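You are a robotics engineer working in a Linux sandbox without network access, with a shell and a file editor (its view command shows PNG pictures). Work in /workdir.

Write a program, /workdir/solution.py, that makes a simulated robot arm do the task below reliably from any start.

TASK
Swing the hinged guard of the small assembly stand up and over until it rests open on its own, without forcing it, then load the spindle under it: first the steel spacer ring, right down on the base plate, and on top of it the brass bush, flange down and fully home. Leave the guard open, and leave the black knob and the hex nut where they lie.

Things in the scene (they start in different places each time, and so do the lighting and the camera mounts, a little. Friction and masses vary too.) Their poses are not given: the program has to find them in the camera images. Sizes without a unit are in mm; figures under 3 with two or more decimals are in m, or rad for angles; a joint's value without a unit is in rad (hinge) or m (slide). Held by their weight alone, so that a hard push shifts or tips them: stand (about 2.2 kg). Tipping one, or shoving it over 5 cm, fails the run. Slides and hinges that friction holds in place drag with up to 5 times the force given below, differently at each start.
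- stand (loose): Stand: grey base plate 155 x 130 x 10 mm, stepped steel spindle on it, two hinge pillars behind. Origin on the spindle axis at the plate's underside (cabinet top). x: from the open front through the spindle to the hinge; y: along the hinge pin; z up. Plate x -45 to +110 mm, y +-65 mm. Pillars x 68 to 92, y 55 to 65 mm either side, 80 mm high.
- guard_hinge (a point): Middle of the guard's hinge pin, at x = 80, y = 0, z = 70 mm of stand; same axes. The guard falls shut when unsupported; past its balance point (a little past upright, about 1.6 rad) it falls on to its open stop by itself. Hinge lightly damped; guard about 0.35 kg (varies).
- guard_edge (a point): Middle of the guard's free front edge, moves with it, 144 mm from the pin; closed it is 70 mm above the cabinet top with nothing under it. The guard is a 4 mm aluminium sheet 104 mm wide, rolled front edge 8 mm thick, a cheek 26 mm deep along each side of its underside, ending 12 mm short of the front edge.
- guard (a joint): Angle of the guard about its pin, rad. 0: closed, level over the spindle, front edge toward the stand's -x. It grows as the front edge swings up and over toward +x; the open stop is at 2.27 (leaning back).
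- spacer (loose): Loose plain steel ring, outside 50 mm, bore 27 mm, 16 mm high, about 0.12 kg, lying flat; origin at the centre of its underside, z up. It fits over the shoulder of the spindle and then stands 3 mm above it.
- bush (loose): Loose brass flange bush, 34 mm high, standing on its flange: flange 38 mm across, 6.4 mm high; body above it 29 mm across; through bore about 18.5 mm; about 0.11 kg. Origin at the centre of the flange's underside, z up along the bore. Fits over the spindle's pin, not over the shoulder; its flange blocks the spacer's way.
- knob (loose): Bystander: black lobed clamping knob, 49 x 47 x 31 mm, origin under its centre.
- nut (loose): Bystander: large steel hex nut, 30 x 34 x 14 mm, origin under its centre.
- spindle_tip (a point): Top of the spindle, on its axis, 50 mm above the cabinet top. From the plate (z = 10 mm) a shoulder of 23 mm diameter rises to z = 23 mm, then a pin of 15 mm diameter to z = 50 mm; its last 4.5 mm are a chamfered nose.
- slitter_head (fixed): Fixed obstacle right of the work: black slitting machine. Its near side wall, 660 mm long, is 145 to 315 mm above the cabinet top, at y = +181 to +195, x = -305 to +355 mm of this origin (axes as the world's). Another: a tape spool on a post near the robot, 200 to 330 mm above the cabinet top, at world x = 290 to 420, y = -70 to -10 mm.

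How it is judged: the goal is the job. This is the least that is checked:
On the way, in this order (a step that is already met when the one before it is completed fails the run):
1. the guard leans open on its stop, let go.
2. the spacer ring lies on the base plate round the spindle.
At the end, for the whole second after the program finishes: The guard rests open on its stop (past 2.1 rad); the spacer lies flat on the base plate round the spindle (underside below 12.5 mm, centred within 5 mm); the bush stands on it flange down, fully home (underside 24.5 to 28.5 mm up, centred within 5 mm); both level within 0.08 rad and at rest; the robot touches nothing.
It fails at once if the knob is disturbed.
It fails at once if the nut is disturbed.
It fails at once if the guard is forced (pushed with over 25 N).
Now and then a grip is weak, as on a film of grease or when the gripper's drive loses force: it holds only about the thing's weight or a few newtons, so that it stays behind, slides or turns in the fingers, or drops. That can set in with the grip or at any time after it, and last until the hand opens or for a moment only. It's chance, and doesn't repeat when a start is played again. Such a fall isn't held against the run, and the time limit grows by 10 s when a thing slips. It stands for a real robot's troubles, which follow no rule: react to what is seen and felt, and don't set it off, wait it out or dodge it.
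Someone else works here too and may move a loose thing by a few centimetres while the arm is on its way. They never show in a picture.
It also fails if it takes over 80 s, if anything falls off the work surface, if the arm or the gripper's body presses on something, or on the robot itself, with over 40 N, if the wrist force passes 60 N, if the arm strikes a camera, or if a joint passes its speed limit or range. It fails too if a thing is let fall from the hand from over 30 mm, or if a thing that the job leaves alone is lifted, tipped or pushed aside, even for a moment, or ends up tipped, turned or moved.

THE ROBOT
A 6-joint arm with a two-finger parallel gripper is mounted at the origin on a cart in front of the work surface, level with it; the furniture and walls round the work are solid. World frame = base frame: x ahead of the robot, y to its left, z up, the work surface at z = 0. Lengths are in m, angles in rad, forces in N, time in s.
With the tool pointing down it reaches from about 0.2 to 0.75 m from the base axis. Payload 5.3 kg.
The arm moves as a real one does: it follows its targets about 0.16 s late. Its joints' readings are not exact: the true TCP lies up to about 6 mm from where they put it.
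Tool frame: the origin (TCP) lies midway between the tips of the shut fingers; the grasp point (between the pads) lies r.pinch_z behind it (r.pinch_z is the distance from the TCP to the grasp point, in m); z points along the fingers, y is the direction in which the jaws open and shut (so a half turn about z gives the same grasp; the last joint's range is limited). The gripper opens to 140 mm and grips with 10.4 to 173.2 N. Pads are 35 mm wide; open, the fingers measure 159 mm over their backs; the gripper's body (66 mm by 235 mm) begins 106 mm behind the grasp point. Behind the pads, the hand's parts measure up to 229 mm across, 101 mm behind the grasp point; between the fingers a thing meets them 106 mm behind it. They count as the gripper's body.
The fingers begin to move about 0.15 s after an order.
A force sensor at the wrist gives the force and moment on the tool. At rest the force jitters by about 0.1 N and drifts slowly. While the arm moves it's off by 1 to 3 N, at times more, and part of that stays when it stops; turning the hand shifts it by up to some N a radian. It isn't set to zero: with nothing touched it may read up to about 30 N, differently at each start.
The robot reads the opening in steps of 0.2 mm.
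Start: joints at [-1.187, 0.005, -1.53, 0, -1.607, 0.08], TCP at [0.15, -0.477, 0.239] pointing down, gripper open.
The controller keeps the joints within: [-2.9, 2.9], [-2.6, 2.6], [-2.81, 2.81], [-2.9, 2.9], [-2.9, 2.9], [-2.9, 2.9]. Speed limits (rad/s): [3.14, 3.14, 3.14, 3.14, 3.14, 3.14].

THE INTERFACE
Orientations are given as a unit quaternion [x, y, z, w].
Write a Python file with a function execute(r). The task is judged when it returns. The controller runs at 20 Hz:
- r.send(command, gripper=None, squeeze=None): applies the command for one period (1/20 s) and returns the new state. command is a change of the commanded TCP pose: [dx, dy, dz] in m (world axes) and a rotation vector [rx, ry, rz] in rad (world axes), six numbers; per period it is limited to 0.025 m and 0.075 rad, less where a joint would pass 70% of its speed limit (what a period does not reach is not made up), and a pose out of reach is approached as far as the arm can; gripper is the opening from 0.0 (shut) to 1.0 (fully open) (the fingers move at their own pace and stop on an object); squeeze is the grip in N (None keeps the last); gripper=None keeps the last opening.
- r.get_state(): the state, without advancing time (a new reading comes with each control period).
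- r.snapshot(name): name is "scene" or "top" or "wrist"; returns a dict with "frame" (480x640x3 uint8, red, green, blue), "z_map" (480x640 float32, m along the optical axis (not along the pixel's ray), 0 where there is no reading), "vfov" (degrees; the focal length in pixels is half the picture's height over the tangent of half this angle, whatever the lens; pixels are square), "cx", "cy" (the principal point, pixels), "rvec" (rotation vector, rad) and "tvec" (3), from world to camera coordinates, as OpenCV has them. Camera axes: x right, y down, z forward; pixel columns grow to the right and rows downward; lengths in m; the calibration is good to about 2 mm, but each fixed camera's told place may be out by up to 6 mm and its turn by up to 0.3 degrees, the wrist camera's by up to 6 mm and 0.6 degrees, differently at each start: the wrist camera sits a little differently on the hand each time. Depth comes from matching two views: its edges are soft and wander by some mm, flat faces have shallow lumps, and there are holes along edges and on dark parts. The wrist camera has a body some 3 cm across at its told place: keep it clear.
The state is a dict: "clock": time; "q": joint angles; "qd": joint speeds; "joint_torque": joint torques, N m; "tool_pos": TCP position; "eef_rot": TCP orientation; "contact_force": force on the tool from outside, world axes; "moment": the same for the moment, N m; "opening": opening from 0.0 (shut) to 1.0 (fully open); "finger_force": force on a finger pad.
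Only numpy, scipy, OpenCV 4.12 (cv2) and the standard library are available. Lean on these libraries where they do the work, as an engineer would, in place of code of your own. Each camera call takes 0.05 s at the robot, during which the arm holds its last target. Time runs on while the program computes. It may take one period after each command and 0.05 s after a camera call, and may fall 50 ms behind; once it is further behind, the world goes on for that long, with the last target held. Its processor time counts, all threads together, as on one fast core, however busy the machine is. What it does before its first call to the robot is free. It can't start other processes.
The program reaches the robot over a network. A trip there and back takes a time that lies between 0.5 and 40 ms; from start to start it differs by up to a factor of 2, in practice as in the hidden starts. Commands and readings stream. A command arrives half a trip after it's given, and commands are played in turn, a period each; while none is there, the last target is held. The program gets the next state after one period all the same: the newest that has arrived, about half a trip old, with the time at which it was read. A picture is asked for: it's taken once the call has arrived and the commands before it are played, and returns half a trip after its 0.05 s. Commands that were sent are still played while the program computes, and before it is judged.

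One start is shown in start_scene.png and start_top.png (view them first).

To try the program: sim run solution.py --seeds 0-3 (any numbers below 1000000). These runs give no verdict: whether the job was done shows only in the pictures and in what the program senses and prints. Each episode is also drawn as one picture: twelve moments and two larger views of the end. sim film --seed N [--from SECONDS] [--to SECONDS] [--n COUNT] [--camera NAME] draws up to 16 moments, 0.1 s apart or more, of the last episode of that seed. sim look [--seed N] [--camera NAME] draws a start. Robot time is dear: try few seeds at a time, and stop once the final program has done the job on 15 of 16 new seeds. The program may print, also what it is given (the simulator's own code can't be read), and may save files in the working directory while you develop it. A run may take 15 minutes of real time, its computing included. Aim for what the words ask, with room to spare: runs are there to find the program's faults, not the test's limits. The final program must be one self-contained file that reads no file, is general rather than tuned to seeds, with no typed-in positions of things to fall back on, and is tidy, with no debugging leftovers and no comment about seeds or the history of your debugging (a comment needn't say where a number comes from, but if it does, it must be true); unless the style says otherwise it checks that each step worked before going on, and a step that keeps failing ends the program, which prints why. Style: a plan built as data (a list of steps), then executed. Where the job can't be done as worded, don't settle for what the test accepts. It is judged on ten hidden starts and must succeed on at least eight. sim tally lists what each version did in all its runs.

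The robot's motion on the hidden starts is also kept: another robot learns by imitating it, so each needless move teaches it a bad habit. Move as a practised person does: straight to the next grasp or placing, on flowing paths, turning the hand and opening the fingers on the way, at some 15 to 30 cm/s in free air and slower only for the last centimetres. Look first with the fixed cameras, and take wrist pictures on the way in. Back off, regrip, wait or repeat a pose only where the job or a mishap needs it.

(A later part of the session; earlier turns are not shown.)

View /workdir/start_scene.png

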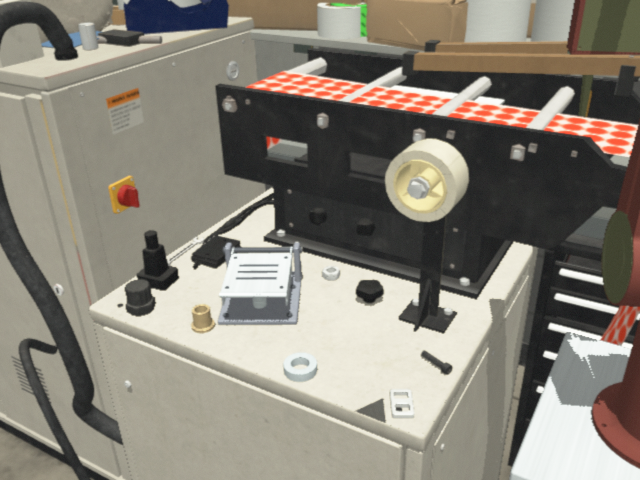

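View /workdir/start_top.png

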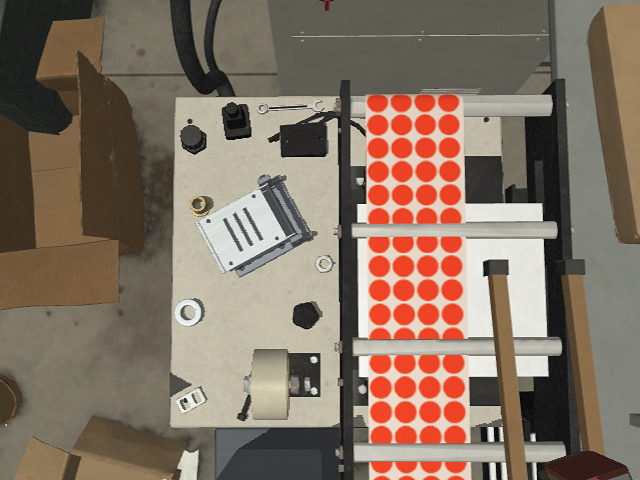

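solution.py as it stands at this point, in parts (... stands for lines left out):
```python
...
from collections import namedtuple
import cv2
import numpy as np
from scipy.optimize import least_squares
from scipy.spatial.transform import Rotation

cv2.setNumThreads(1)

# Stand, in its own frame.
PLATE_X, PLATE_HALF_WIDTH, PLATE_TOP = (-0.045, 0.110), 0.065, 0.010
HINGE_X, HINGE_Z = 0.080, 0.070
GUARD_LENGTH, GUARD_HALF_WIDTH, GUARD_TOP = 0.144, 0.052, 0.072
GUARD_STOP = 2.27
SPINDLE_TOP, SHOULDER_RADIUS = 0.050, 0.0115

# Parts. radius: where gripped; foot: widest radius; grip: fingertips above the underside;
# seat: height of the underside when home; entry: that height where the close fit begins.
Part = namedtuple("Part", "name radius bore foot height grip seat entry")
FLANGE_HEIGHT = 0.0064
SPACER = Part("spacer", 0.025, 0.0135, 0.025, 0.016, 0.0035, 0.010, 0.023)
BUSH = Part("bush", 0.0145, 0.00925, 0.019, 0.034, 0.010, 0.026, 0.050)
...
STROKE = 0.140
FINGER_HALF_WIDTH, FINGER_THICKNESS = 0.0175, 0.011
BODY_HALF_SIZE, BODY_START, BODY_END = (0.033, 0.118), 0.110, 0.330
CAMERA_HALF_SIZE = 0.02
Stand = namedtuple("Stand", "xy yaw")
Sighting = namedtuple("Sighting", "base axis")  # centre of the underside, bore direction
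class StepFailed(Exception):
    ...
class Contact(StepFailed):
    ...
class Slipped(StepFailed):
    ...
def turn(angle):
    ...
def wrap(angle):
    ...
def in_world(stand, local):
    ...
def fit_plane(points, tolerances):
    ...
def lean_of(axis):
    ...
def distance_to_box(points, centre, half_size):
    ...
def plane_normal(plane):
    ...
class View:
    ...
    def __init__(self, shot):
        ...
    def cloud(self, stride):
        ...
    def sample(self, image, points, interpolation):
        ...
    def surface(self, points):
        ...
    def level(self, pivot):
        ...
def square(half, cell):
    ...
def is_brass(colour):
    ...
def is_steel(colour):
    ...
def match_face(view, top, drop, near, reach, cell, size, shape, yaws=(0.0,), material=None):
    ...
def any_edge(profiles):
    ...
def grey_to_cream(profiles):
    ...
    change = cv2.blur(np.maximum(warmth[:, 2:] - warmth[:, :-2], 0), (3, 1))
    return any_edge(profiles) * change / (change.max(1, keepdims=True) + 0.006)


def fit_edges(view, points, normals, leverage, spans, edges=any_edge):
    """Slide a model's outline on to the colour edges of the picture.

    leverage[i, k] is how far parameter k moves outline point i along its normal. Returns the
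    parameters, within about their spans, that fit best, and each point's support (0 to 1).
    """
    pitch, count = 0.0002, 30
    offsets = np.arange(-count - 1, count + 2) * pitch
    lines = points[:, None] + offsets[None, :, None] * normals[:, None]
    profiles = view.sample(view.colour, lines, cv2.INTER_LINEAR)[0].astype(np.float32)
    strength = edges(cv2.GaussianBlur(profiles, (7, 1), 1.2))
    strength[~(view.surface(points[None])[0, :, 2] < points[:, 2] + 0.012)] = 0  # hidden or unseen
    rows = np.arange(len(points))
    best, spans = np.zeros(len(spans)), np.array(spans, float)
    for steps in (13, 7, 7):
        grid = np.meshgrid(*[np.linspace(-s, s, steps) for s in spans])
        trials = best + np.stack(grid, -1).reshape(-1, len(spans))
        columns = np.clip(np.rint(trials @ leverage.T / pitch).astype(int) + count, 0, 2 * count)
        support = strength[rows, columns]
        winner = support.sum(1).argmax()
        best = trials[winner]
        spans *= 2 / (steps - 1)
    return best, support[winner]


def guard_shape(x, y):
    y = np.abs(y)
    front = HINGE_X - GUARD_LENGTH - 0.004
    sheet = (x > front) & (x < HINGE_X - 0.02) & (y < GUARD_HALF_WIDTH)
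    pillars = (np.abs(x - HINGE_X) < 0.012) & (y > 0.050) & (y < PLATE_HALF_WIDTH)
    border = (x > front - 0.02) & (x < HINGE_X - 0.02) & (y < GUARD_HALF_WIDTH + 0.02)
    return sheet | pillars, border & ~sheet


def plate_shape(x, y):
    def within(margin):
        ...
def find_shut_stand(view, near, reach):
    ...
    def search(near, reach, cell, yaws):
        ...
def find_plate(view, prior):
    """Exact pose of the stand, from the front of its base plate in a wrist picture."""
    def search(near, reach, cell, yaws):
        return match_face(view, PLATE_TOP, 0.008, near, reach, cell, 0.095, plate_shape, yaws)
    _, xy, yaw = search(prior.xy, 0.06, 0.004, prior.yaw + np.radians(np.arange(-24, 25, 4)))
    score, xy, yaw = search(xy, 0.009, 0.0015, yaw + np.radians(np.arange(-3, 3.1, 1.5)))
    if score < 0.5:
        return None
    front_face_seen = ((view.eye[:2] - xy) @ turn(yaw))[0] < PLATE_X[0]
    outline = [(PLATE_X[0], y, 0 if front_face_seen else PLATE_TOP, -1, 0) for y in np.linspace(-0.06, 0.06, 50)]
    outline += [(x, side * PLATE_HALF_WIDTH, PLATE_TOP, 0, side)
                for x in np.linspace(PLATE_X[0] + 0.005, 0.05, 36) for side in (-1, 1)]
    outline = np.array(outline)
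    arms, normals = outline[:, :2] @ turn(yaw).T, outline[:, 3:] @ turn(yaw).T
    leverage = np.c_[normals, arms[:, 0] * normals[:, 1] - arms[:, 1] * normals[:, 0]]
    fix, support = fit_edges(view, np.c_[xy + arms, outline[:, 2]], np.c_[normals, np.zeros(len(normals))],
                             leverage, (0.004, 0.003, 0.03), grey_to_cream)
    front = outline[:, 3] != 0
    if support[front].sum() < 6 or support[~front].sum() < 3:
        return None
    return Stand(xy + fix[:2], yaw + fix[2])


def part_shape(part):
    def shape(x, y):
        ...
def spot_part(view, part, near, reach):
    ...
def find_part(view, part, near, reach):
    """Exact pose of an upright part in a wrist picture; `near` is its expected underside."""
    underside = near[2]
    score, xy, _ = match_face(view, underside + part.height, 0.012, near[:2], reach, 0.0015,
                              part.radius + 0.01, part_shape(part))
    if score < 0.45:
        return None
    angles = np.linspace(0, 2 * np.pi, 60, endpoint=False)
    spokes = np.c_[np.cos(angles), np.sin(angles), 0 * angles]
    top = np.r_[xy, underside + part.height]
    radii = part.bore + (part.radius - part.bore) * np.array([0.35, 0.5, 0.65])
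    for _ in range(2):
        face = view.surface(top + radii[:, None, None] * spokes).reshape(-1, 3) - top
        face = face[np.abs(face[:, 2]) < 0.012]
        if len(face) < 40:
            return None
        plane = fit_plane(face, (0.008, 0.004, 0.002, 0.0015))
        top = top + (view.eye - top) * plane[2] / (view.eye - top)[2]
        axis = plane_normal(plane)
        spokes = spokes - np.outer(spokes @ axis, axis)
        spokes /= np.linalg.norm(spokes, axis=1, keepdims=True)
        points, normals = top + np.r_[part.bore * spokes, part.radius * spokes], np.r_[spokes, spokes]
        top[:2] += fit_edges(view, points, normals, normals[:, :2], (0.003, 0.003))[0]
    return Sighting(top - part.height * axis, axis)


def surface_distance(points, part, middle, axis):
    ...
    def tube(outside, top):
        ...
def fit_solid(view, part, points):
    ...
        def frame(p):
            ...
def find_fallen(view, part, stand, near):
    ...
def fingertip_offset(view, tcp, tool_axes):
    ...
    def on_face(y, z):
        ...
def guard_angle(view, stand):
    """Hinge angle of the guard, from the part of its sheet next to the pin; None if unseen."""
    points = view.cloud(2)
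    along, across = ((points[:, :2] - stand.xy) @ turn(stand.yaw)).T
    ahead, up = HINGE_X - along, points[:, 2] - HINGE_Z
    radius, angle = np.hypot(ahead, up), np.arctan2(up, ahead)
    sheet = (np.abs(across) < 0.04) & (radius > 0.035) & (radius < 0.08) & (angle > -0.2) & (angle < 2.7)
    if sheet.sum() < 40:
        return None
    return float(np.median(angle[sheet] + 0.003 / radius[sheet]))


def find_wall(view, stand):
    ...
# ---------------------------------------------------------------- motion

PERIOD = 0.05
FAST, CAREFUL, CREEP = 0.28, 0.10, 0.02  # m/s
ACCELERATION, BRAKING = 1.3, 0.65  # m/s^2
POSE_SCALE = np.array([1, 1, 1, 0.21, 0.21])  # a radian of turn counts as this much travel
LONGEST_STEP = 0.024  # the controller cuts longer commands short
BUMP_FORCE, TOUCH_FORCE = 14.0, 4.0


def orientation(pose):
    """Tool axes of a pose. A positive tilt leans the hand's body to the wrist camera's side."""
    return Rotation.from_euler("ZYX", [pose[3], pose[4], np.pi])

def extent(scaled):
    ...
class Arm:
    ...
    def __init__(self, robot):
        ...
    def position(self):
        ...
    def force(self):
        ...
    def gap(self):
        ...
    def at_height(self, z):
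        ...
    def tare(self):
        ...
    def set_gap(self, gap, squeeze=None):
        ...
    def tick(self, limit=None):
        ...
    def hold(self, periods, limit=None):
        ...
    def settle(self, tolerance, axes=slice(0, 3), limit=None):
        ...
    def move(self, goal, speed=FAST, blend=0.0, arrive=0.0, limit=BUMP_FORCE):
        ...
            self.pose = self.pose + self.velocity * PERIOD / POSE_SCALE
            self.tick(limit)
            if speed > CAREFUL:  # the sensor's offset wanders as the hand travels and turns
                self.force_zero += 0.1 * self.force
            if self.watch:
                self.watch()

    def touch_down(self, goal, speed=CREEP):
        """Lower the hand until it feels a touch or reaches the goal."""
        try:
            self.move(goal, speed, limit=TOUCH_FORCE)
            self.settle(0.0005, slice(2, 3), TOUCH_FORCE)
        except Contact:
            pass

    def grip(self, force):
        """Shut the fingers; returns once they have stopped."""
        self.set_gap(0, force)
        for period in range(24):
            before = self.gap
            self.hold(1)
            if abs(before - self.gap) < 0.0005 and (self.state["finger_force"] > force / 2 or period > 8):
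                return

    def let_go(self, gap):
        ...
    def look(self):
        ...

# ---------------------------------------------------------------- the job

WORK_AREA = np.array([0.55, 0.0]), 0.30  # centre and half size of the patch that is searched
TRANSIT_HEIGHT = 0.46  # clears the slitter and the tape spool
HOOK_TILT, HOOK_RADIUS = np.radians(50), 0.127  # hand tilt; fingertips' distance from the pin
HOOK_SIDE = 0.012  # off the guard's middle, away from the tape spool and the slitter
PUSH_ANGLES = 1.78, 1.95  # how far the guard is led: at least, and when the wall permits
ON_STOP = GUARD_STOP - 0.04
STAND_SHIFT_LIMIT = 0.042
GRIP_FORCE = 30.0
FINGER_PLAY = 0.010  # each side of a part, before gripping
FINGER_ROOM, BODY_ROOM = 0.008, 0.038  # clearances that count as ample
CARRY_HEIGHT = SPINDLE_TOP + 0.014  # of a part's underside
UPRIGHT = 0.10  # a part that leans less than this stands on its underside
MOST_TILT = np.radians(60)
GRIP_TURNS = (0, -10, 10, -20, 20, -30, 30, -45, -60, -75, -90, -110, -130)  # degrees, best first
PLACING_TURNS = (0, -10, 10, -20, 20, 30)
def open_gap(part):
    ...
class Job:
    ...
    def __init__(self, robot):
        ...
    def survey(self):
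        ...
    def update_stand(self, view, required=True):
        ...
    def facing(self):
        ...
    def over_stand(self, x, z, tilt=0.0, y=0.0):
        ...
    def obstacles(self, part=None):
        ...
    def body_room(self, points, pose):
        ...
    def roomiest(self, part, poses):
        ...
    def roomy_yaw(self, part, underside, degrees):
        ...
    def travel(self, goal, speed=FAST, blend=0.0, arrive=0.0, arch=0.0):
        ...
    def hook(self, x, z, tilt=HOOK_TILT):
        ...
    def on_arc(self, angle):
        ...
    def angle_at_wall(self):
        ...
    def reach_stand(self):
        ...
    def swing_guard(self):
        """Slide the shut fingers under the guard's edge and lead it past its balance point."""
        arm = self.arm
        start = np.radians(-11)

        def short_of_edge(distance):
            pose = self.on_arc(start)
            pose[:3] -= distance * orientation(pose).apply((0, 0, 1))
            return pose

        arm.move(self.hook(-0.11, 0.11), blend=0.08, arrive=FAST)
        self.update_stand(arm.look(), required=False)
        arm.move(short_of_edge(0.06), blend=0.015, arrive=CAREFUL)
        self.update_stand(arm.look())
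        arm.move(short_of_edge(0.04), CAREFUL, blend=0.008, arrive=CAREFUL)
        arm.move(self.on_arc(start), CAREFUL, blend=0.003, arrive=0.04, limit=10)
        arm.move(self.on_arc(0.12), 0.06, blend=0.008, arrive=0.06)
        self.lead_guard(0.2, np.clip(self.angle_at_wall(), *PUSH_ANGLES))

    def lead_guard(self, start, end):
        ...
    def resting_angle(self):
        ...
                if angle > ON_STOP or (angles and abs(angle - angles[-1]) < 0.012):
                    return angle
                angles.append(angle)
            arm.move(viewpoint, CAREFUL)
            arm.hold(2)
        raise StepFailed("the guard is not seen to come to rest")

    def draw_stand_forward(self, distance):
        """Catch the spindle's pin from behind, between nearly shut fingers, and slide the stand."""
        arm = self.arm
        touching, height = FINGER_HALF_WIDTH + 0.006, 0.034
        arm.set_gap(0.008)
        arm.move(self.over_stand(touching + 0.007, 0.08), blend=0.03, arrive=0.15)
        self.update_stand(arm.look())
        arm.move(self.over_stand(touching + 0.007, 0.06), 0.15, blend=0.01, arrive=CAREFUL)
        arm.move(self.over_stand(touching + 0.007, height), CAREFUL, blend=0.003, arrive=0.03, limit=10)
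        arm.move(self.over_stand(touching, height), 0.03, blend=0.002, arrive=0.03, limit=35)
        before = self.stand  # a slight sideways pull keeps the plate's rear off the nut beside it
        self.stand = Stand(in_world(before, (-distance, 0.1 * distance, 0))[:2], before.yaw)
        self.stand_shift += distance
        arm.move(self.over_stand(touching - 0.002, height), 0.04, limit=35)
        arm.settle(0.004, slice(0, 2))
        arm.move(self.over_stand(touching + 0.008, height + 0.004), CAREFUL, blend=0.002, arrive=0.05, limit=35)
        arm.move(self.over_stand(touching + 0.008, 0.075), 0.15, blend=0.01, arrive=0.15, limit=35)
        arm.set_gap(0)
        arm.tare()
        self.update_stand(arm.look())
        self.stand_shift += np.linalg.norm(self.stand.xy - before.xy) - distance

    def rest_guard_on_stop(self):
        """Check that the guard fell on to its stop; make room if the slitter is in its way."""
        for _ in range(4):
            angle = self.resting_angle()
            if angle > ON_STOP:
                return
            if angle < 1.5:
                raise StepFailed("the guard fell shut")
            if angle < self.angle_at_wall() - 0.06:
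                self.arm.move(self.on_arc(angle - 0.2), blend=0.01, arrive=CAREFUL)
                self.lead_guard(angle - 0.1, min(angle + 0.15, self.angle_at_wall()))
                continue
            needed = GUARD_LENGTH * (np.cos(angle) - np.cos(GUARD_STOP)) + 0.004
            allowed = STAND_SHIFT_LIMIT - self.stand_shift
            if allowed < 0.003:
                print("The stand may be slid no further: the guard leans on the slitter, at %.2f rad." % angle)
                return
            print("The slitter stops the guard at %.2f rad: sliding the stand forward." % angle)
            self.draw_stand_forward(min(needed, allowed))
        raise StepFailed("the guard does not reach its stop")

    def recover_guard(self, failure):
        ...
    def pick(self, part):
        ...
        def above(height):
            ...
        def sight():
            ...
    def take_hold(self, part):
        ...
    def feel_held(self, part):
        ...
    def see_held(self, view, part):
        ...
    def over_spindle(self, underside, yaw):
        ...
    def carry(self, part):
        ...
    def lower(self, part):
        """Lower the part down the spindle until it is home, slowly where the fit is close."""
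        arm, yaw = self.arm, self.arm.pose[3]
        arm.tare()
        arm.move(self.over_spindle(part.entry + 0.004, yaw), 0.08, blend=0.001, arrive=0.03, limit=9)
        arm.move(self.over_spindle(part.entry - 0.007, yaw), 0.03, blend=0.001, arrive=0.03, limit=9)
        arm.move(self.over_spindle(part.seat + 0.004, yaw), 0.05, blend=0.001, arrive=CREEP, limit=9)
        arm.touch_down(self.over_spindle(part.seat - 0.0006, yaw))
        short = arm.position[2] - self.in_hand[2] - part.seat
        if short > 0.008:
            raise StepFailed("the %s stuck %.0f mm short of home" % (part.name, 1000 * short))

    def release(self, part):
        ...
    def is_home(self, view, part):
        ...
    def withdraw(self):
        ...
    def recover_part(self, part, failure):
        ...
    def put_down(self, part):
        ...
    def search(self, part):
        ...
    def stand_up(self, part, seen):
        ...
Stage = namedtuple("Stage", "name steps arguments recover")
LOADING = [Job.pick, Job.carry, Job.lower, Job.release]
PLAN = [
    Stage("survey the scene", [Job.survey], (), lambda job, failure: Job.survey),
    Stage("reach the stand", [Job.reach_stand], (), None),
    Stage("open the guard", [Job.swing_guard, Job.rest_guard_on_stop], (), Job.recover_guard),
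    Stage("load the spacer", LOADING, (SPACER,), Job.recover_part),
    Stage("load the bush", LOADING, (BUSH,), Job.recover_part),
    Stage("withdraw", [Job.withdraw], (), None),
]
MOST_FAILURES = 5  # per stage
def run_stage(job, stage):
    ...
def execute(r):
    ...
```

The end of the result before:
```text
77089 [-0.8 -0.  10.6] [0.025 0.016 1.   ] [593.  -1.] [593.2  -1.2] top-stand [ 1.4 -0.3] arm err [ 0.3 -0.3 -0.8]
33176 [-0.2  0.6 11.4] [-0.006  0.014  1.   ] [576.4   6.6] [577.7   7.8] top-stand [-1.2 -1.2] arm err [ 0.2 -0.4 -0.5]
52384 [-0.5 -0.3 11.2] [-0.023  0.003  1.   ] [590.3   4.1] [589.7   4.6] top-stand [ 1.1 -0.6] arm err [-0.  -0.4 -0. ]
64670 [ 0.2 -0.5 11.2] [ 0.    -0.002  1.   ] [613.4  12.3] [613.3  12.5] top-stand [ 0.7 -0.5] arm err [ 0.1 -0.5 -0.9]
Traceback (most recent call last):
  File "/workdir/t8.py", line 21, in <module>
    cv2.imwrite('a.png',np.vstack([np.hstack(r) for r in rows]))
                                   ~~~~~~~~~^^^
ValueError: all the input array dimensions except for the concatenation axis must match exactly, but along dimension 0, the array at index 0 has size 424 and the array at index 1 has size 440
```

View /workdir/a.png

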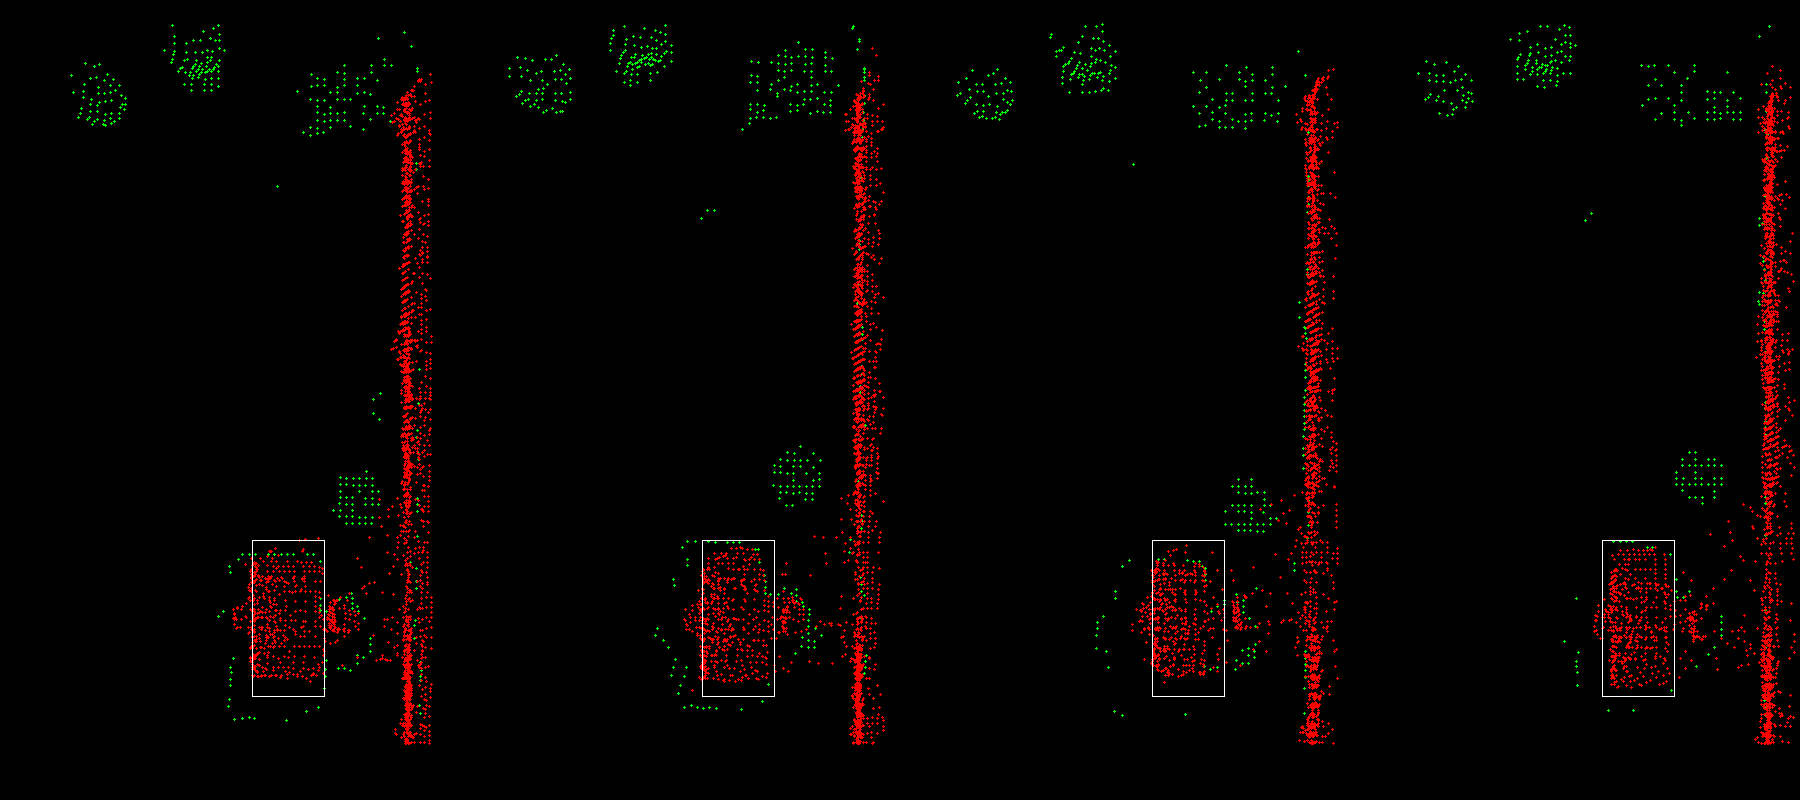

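```bash
cd /workdir; sed -i 's/    return im$/    return cv2.resize(im,(440,440))/' t8.py; python3 t8.py >/dev/null; cat > t9.py <<'E'
import solution as S,rv,glob,pickle
from solution import *
fe=S.fit_edges;last={}
def f(view,points,normals,lev,spans,edges=S.any_edge):
    o=fe(view,points,normals,lev,spans,edges);last['p']=points+normals*(lev@o[0])[:,None];last['s']=o[1];return o
S.fit_edges=f
V=rv.views('d/r_33176.pk',S);s=Stand(np.array([.5776,.0078]),-.9203);ims=[]
for v in V[-3:-1]:
    print(find_plate(v,s));im=cv2.resize(v.colour[130:400,190:510,::-1],None,fx=3,fy=3,interpolation=2)
    for p,w in zip(rv.px(v,last['p']),last['s']):cv2.circle(im,tuple(((p-(190,130)+.5)*3).astype(int)),2,(0,int(255*w),int(255-255*w)),-1)
    ims.append(im)
cv2.imwrite('b.png',np.hstack(ims))
E
python3 t9.py
```

View /workdir/a.png

View /workdir/b.png

```text
Stand(xy=array([0.57641481, 0.00657778]), yaw=np.float64(-0.9203))
Stand(xy=array([0.57774815, 0.0078    ]), yaw=np.float64(-0.9203))
```

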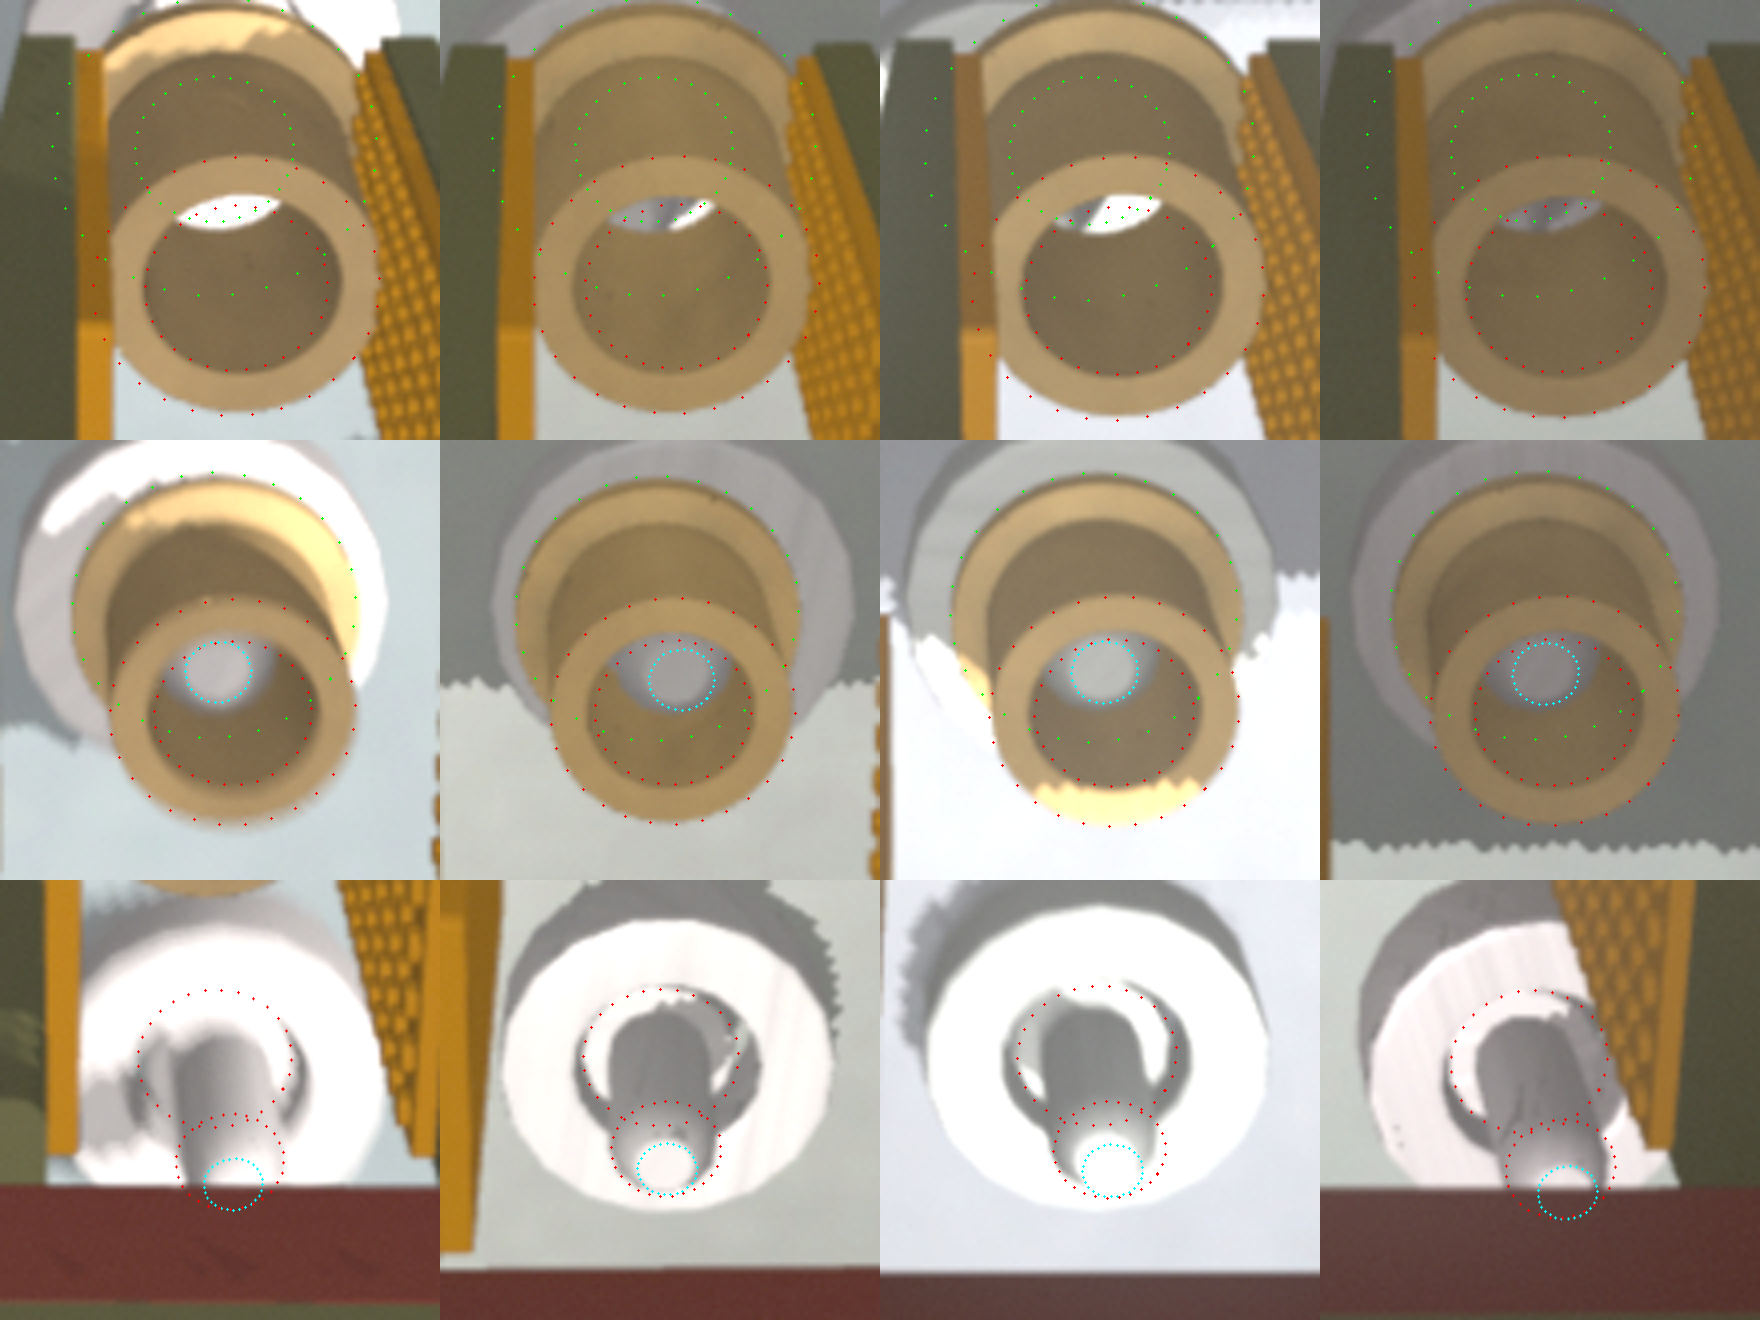

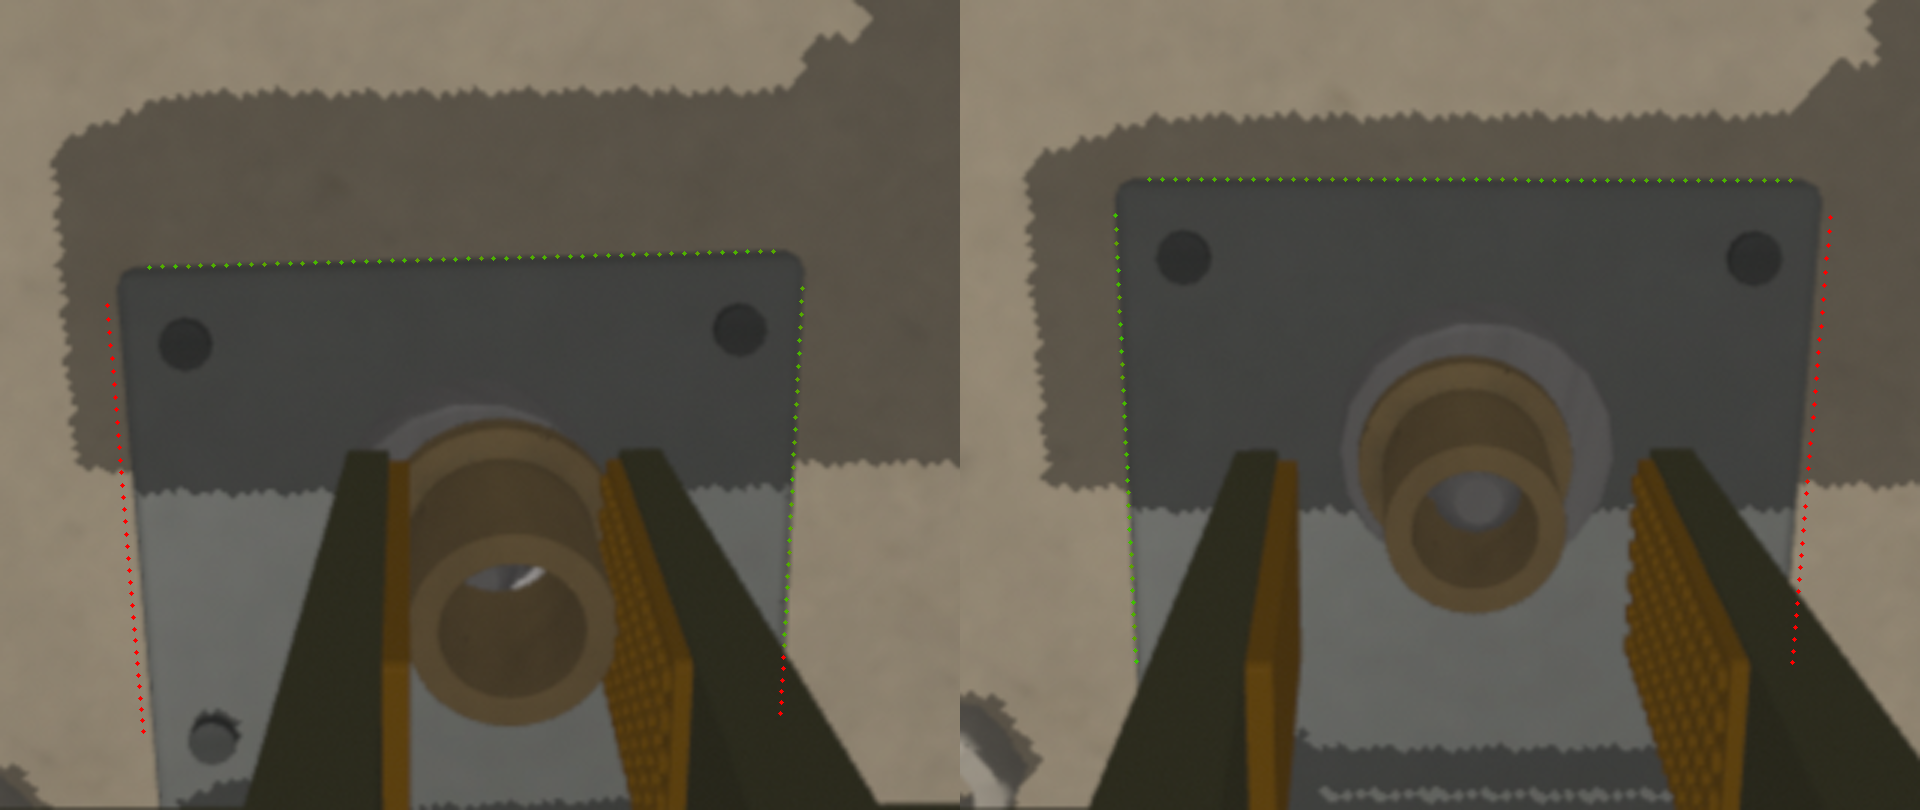

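```bash
cd /workdir; cat > ed.py <<'E'
s=open('solution.py').read()
def rep(a,b,n=1):
    global s
    assert s.count(a)==n,(a,s.count(a)); s=s.replace(a,b)
def between(a,b,new):
    global s
    i=s.index(a);j=s.index(b,i);s=s[:i]+new+s[j:]
def save():open('solution.py','w').write(s)
E
python3 - <<'E'
exec(open('ed.py').read())
rep('''    leverage[i, k] is how far parameter k moves outline point i along its normal. Returns the
    parameters, within about their spans, that fit best, and each point's support (0 to 1).
''','''    leverage[i, k] is how far parameter k moves outline point i along its normal. Parameters
    are searched over their spans, then refined by least squares; those of span 0 (sizes, which
    bevels make uncertain) are only refined. Returns them and each point's support (0 to 1).
''')
between("    rows = np.arange(len(points))\n    best, spans","def guard_shape",'''    rows = np.arange(len(points))

    def columns(trials):
        return np.clip(np.rint(trials @ leverage.T / pitch).astype(int) + count, 0, 2 * count)

    grid = np.meshgrid(*[np.linspace(-span, span, 15 if span else 1) for span in spans])
    trials = np.stack(grid, -1).reshape(-1, len(spans))
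    best = trials[cv2.blur(strength, (3, 1))[rows, columns(trials)].sum(1).argmax()]
    damping = np.diag([1e-6 if span else 0.5 for span in spans])
    for window in (6, 4, 3):
        nearby = np.abs(np.arange(2 * count + 1) - columns(best)[:, None]) <= window
        peaks = (strength * nearby).argmax(1)
        support = strength[rows, peaks] * nearby[rows, peaks]
        weighted = leverage.T * support ** 2
        best = np.linalg.solve(weighted @ leverage + damping, weighted @ (peaks - count) * pitch)
    return best, support


''')
between("    outline = [(PLATE_X[0], y, 0 if","    if support[front]",'''    outline = [(PLATE_X[0], y, PLATE_BEVEL if front_face_seen else PLATE_TOP - PLATE_BEVEL, -1, 0)
               for y in np.linspace(-0.06, 0.06, 50)]
    outline += [(x, side * PLATE_HALF_WIDTH, PLATE_TOP - PLATE_BEVEL, 0, side)
                for x in np.linspace(PLATE_X[0] + 0.005, 0.05, 36) for side in (-1, 1)]
    outline = np.array(outline)
    front = outline[:, 3] != 0
    arms, normals = outline[:, :2] @ turn(yaw).T, outline[:, 3:] @ turn(yaw).T
    leverage = np.c_[normals, arms[:, 0] * normals[:, 1] - arms[:, 1] * normals[:, 0], ~front]
    fix, support = fit_edges(view, np.c_[xy + arms, outline[:, 2]], np.c_[normals, np.zeros(len(normals))],
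                             leverage, (0.004, 0.003, 0.03, 0), grey_to_cream)
''')
rep("PLATE_TOP = (-0.045, 0.110), 0.065, 0.010\n","PLATE_TOP = (-0.045, 0.110), 0.065, 0.010\nPLATE_BEVEL = 0.002\n")
rep('''        top[:2] += fit_edges(view, points, normals, normals[:, :2], (0.003, 0.003))[0]''','''        leverage = np.c_[normals[:, :2], np.repeat(np.eye(2), len(spokes), axis=0)]
        top[:2] += fit_edges(view, points, normals, leverage, (0.003, 0.003, 0, 0))[0][:2]''')
# guard angle by slope
rep('''    return float(np.median(angle[sheet] + 0.003 / radius[sheet]))
''','''    rough = np.median(angle[sheet])
    flat = np.c_[radius * np.cos(angle - rough), across, radius * np.sin(angle - rough)]
    flat = flat[distance_to_box(flat, (0.07, 0, 0), (0.042, 0.04, 0.006)) == 0]
    if len(flat) < 200 or np.ptp(flat[:, 0]) < 0.025:
        return rough + 0.002 / np.median(radius[sheet])
    return rough + fit_plane(flat, (0.004, 0.002, 0.002))[0]
''')
rep('from the part of its sheet next to the pin; None if unseen.','from the slope of its sheet if enough is seen; None if unseen.')
rep("ON_STOP = GUARD_STOP - 0.04","ON_STOP = GUARD_STOP - 0.025")
rep("STAND_SHIFT_LIMIT = 0.042","STAND_SHIFT_LIMIT = 0.046")
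rep("PUSH_ANGLES = 1.78, 1.95  # how far the guard is led: at least, and when the wall permits","PAST_BALANCE, FULL_LEAD = 1.78, 1.95  # guard angles: sure to fall open; where the hand leaves it")
rep("        self.lead_guard(0.2, np.clip(self.angle_at_wall(), *PUSH_ANGLES))","        wall = self.angle_at_wall()\n        self.lead_guard(0.2, min(np.clip(wall, PAST_BALANCE, FULL_LEAD), wall + 0.06))")
between("    def draw_stand_forward","    def rest_guard",'''    def draw_stand_forward(self, distance):
        """Catch the spindle's pin from behind, between nearly shut fingers, and slide the stand.

        The hand stays tilted, which keeps its body away from the guard and the slitter.
        """
        arm = self.arm

        def behind_pin(play, z=0.033):
            return self.over_stand(0.031 + play, z, 0.4)

        arm.set_gap(0.008)
        arm.move(behind_pin(0.007, 0.075), blend=0.02, arrive=0.15)
        self.update_stand(arm.look())
        arm.move(behind_pin(0.007, 0.06), 0.15, blend=0.01, arrive=CAREFUL)
        arm.move(behind_pin(0.007), CAREFUL, blend=0.003, arrive=0.03, limit=10)
        arm.move(behind_pin(0), 0.03, blend=0.002, arrive=0.03, limit=PULL_FORCE)
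        before = self.stand  # a slight sideways pull keeps the plate off the nut beside its rear
        self.stand = Stand(in_world(before, distance * np.array([-0.99, 0.14, 0]))[:2], before.yaw)
        self.stand_shift += distance
        arm.move(behind_pin(-0.001), 0.04, limit=PULL_FORCE)
        arm.settle(0.004, slice(0, 2))
        arm.move(behind_pin(0.007, 0.04), CAREFUL, blend=0.002, arrive=0.08, limit=PULL_FORCE)
        arm.move(behind_pin(0.007, 0.085), 0.2, blend=0.015, arrive=0.2, limit=PULL_FORCE)
        arm.set_gap(0)
        arm.tare()
        self.update_stand(arm.look())
        self.stand_shift += np.linalg.norm(self.stand.xy - before.xy) - distance

''')
rep("BUMP_FORCE, TOUCH_FORCE = 14.0, 4.0","TOUCH_FORCE, BUMP_FORCE, PULL_FORCE = 4.0, 14.0, 35.0")
rep("            if allowed < 0.003:","            if allowed < 0.004:")
between("    def touch_down","    def grip",'''    def touch_down(self, goal, speed=CREEP):
        """Lower the hand until it feels support from below or reaches the goal."""
        self.velocity[:] = 0
        lagging = 0
        while self.force[2] < TOUCH_FORCE and self.position[2] > goal[2] + 0.0005 and lagging < 6:
            gap = goal - self.pose
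            distance = np.linalg.norm(gap[:3])
            self.pose = self.pose + gap * speed * PERIOD / max(distance, speed * PERIOD)
            lagging += distance < 1e-6
            self.tick(PULL_FORCE)
        self.pose[2] = max(self.pose[2], self.position[2] - 0.0005)

''')
rep('''        if short > 0.008:''','''        if short > 0.003:''')
rep("limit=25)","limit=PULL_FORCE)",s.count("limit=25)"))
save()
E
cat > t10.py <<'E'
import solution as S,rv,glob,pickle
from solution import *
fe=S.fit_edges;last={}
def f(*a):o=fe(*a);last['f']=o[0];return o
S.fit_edges=f
np.set_printoptions(suppress=True)
for f,st in(('77089',([.5931,-.0011],-.83)),('33176',([.5776,.0078],-.9203)),('52384',([.5897,.0047],-.8551)),('64670',([.6133,.0126],-.8987)),('2546',([.5971,.0288],-1.03))):
    s=Stand(np.array(st[0]),st[1]);o=[];o2=[]
    V=rv.views('d/r_%s.pk'%f,S)
    for v in V[5:-1]:
        if v.tag.split()[1] in('carry','release'):
            p=find_plate(v,s)
            if p:o.append(((p.xy-s.xy)@turn(s.yaw)*1e3).round(1).tolist()+[round(float(last['f'][3])*1e3,1)])
    for v in V[-4:-2]:
        p=find_part(v,BUSH,v.tcp+v.tool_axes@(0,0,.01),.008);o2.append((((p.base+.034*p.axis-v.tcp)@v.tool_axes+(0,0,.034))*1e3).round(1).tolist()+(last['f'][2:]*1e3).round(1).tolist())
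    print(f,o,'\n   ',o2,[round(float(guard_angle(v,s)),3) for v in(V[5],V[-1])],fingertip_offset.__name__)
E
python3 t10.py; python3 t8.py
```

View /workdir/a.png

```text
77089 [[-1.1, -0.5, -0.8], [-1.0, -0.9, -0.5], [-0.4, 0.3, 0.2], [0.4, 0.2, -0.1], [-0.7, -0.1, 0.2], [-0.6, 0.0, 0.2], [-0.4, -0.0, 0.3]] 
    [[-0.7, 0.5, 10.7, 0.8, -0.1], [-0.5, 0.5, 10.6, 0.8, -0.1]] [2.22, 2.196] fingertip_offset
33176 [[-0.3, 0.0, -0.4], [-0.4, -0.4, -0.5], [-0.4, -0.7, -0.5], [-0.3, -0.5, -0.5], [-0.4, -0.6, -0.5]] 
    [[-0.1, 0.0, 11.1, 0.7, -0.0], [-0.1, 0.1, 11.3, 0.7, -0.3]] [2.246, 2.217] fingertip_offset
52384 [[0.2, -0.6, -0.2], [-0.3, -0.8, -0.4], [-0.2, -0.6, -0.2], [0.3, -0.6, -0.4], [-0.3, -0.5, -0.2]] 
    [[-0.2, 0.1, 11.2, 0.7, -0.2], [0.0, 0.0, 11.1, 0.8, -0.2]] [2.273, 2.251] fingertip_offset
64670 [[-0.2, -0.1, -0.1], [-0.2, -0.6, -0.3], [-0.3, -0.8, -0.3], [-0.2, -0.7, -0.3], [-0.3, -0.7, -0.3]] 
    [[0.3, 0.1, 11.1, 0.9, -0.1], [0.3, 0.1, 11.2, 0.8, -0.1]] [2.274, 2.201] fingertip_offset
2546 [[-0.4, -0.5, -0.3], [-0.4, -0.6, -0.3], [-0.2, -0.5, -0.1], [0.1, -0.5, -0.3], [-0.3, -0.4, -0.1]] 
    [[0.3, 0.2, 11.1, 0.8, -0.1], [0.4, 0.1, 11.1, 0.8, -0.1]] [2.009, 2.281] fingertip_offset
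77089 [-0.5  0.5 10.6] [0.021 0.008 1.   ] [592.7  -0.7] [592.8  -0.9] top-stand [ 1.6 -0.4] arm err [ 0.3 -0.3 -0.8]
33176 [-0.1  0.1 11.3] [-0.04   0.029  0.999] [577.    7.7] [576.9   7.8] top-stand [-0.5 -1.2] arm err [ 0.2 -0.4 -0.5]
52384 [ 0.   0.  11.1] [-0.013  0.002  1.   ] [589.4   4.1] [589.1   4.6] top-stand [ 1.7 -0.4] arm err [-0.  -0.4 -0. ]
64670 [ 0.3  0.1 11.2] [ 0.004 -0.     1.   ] [612.7  12.3] [612.6  12.4] top-stand [ 1.5 -0.1] arm err [ 0.1 -0.5 -0.9]
```

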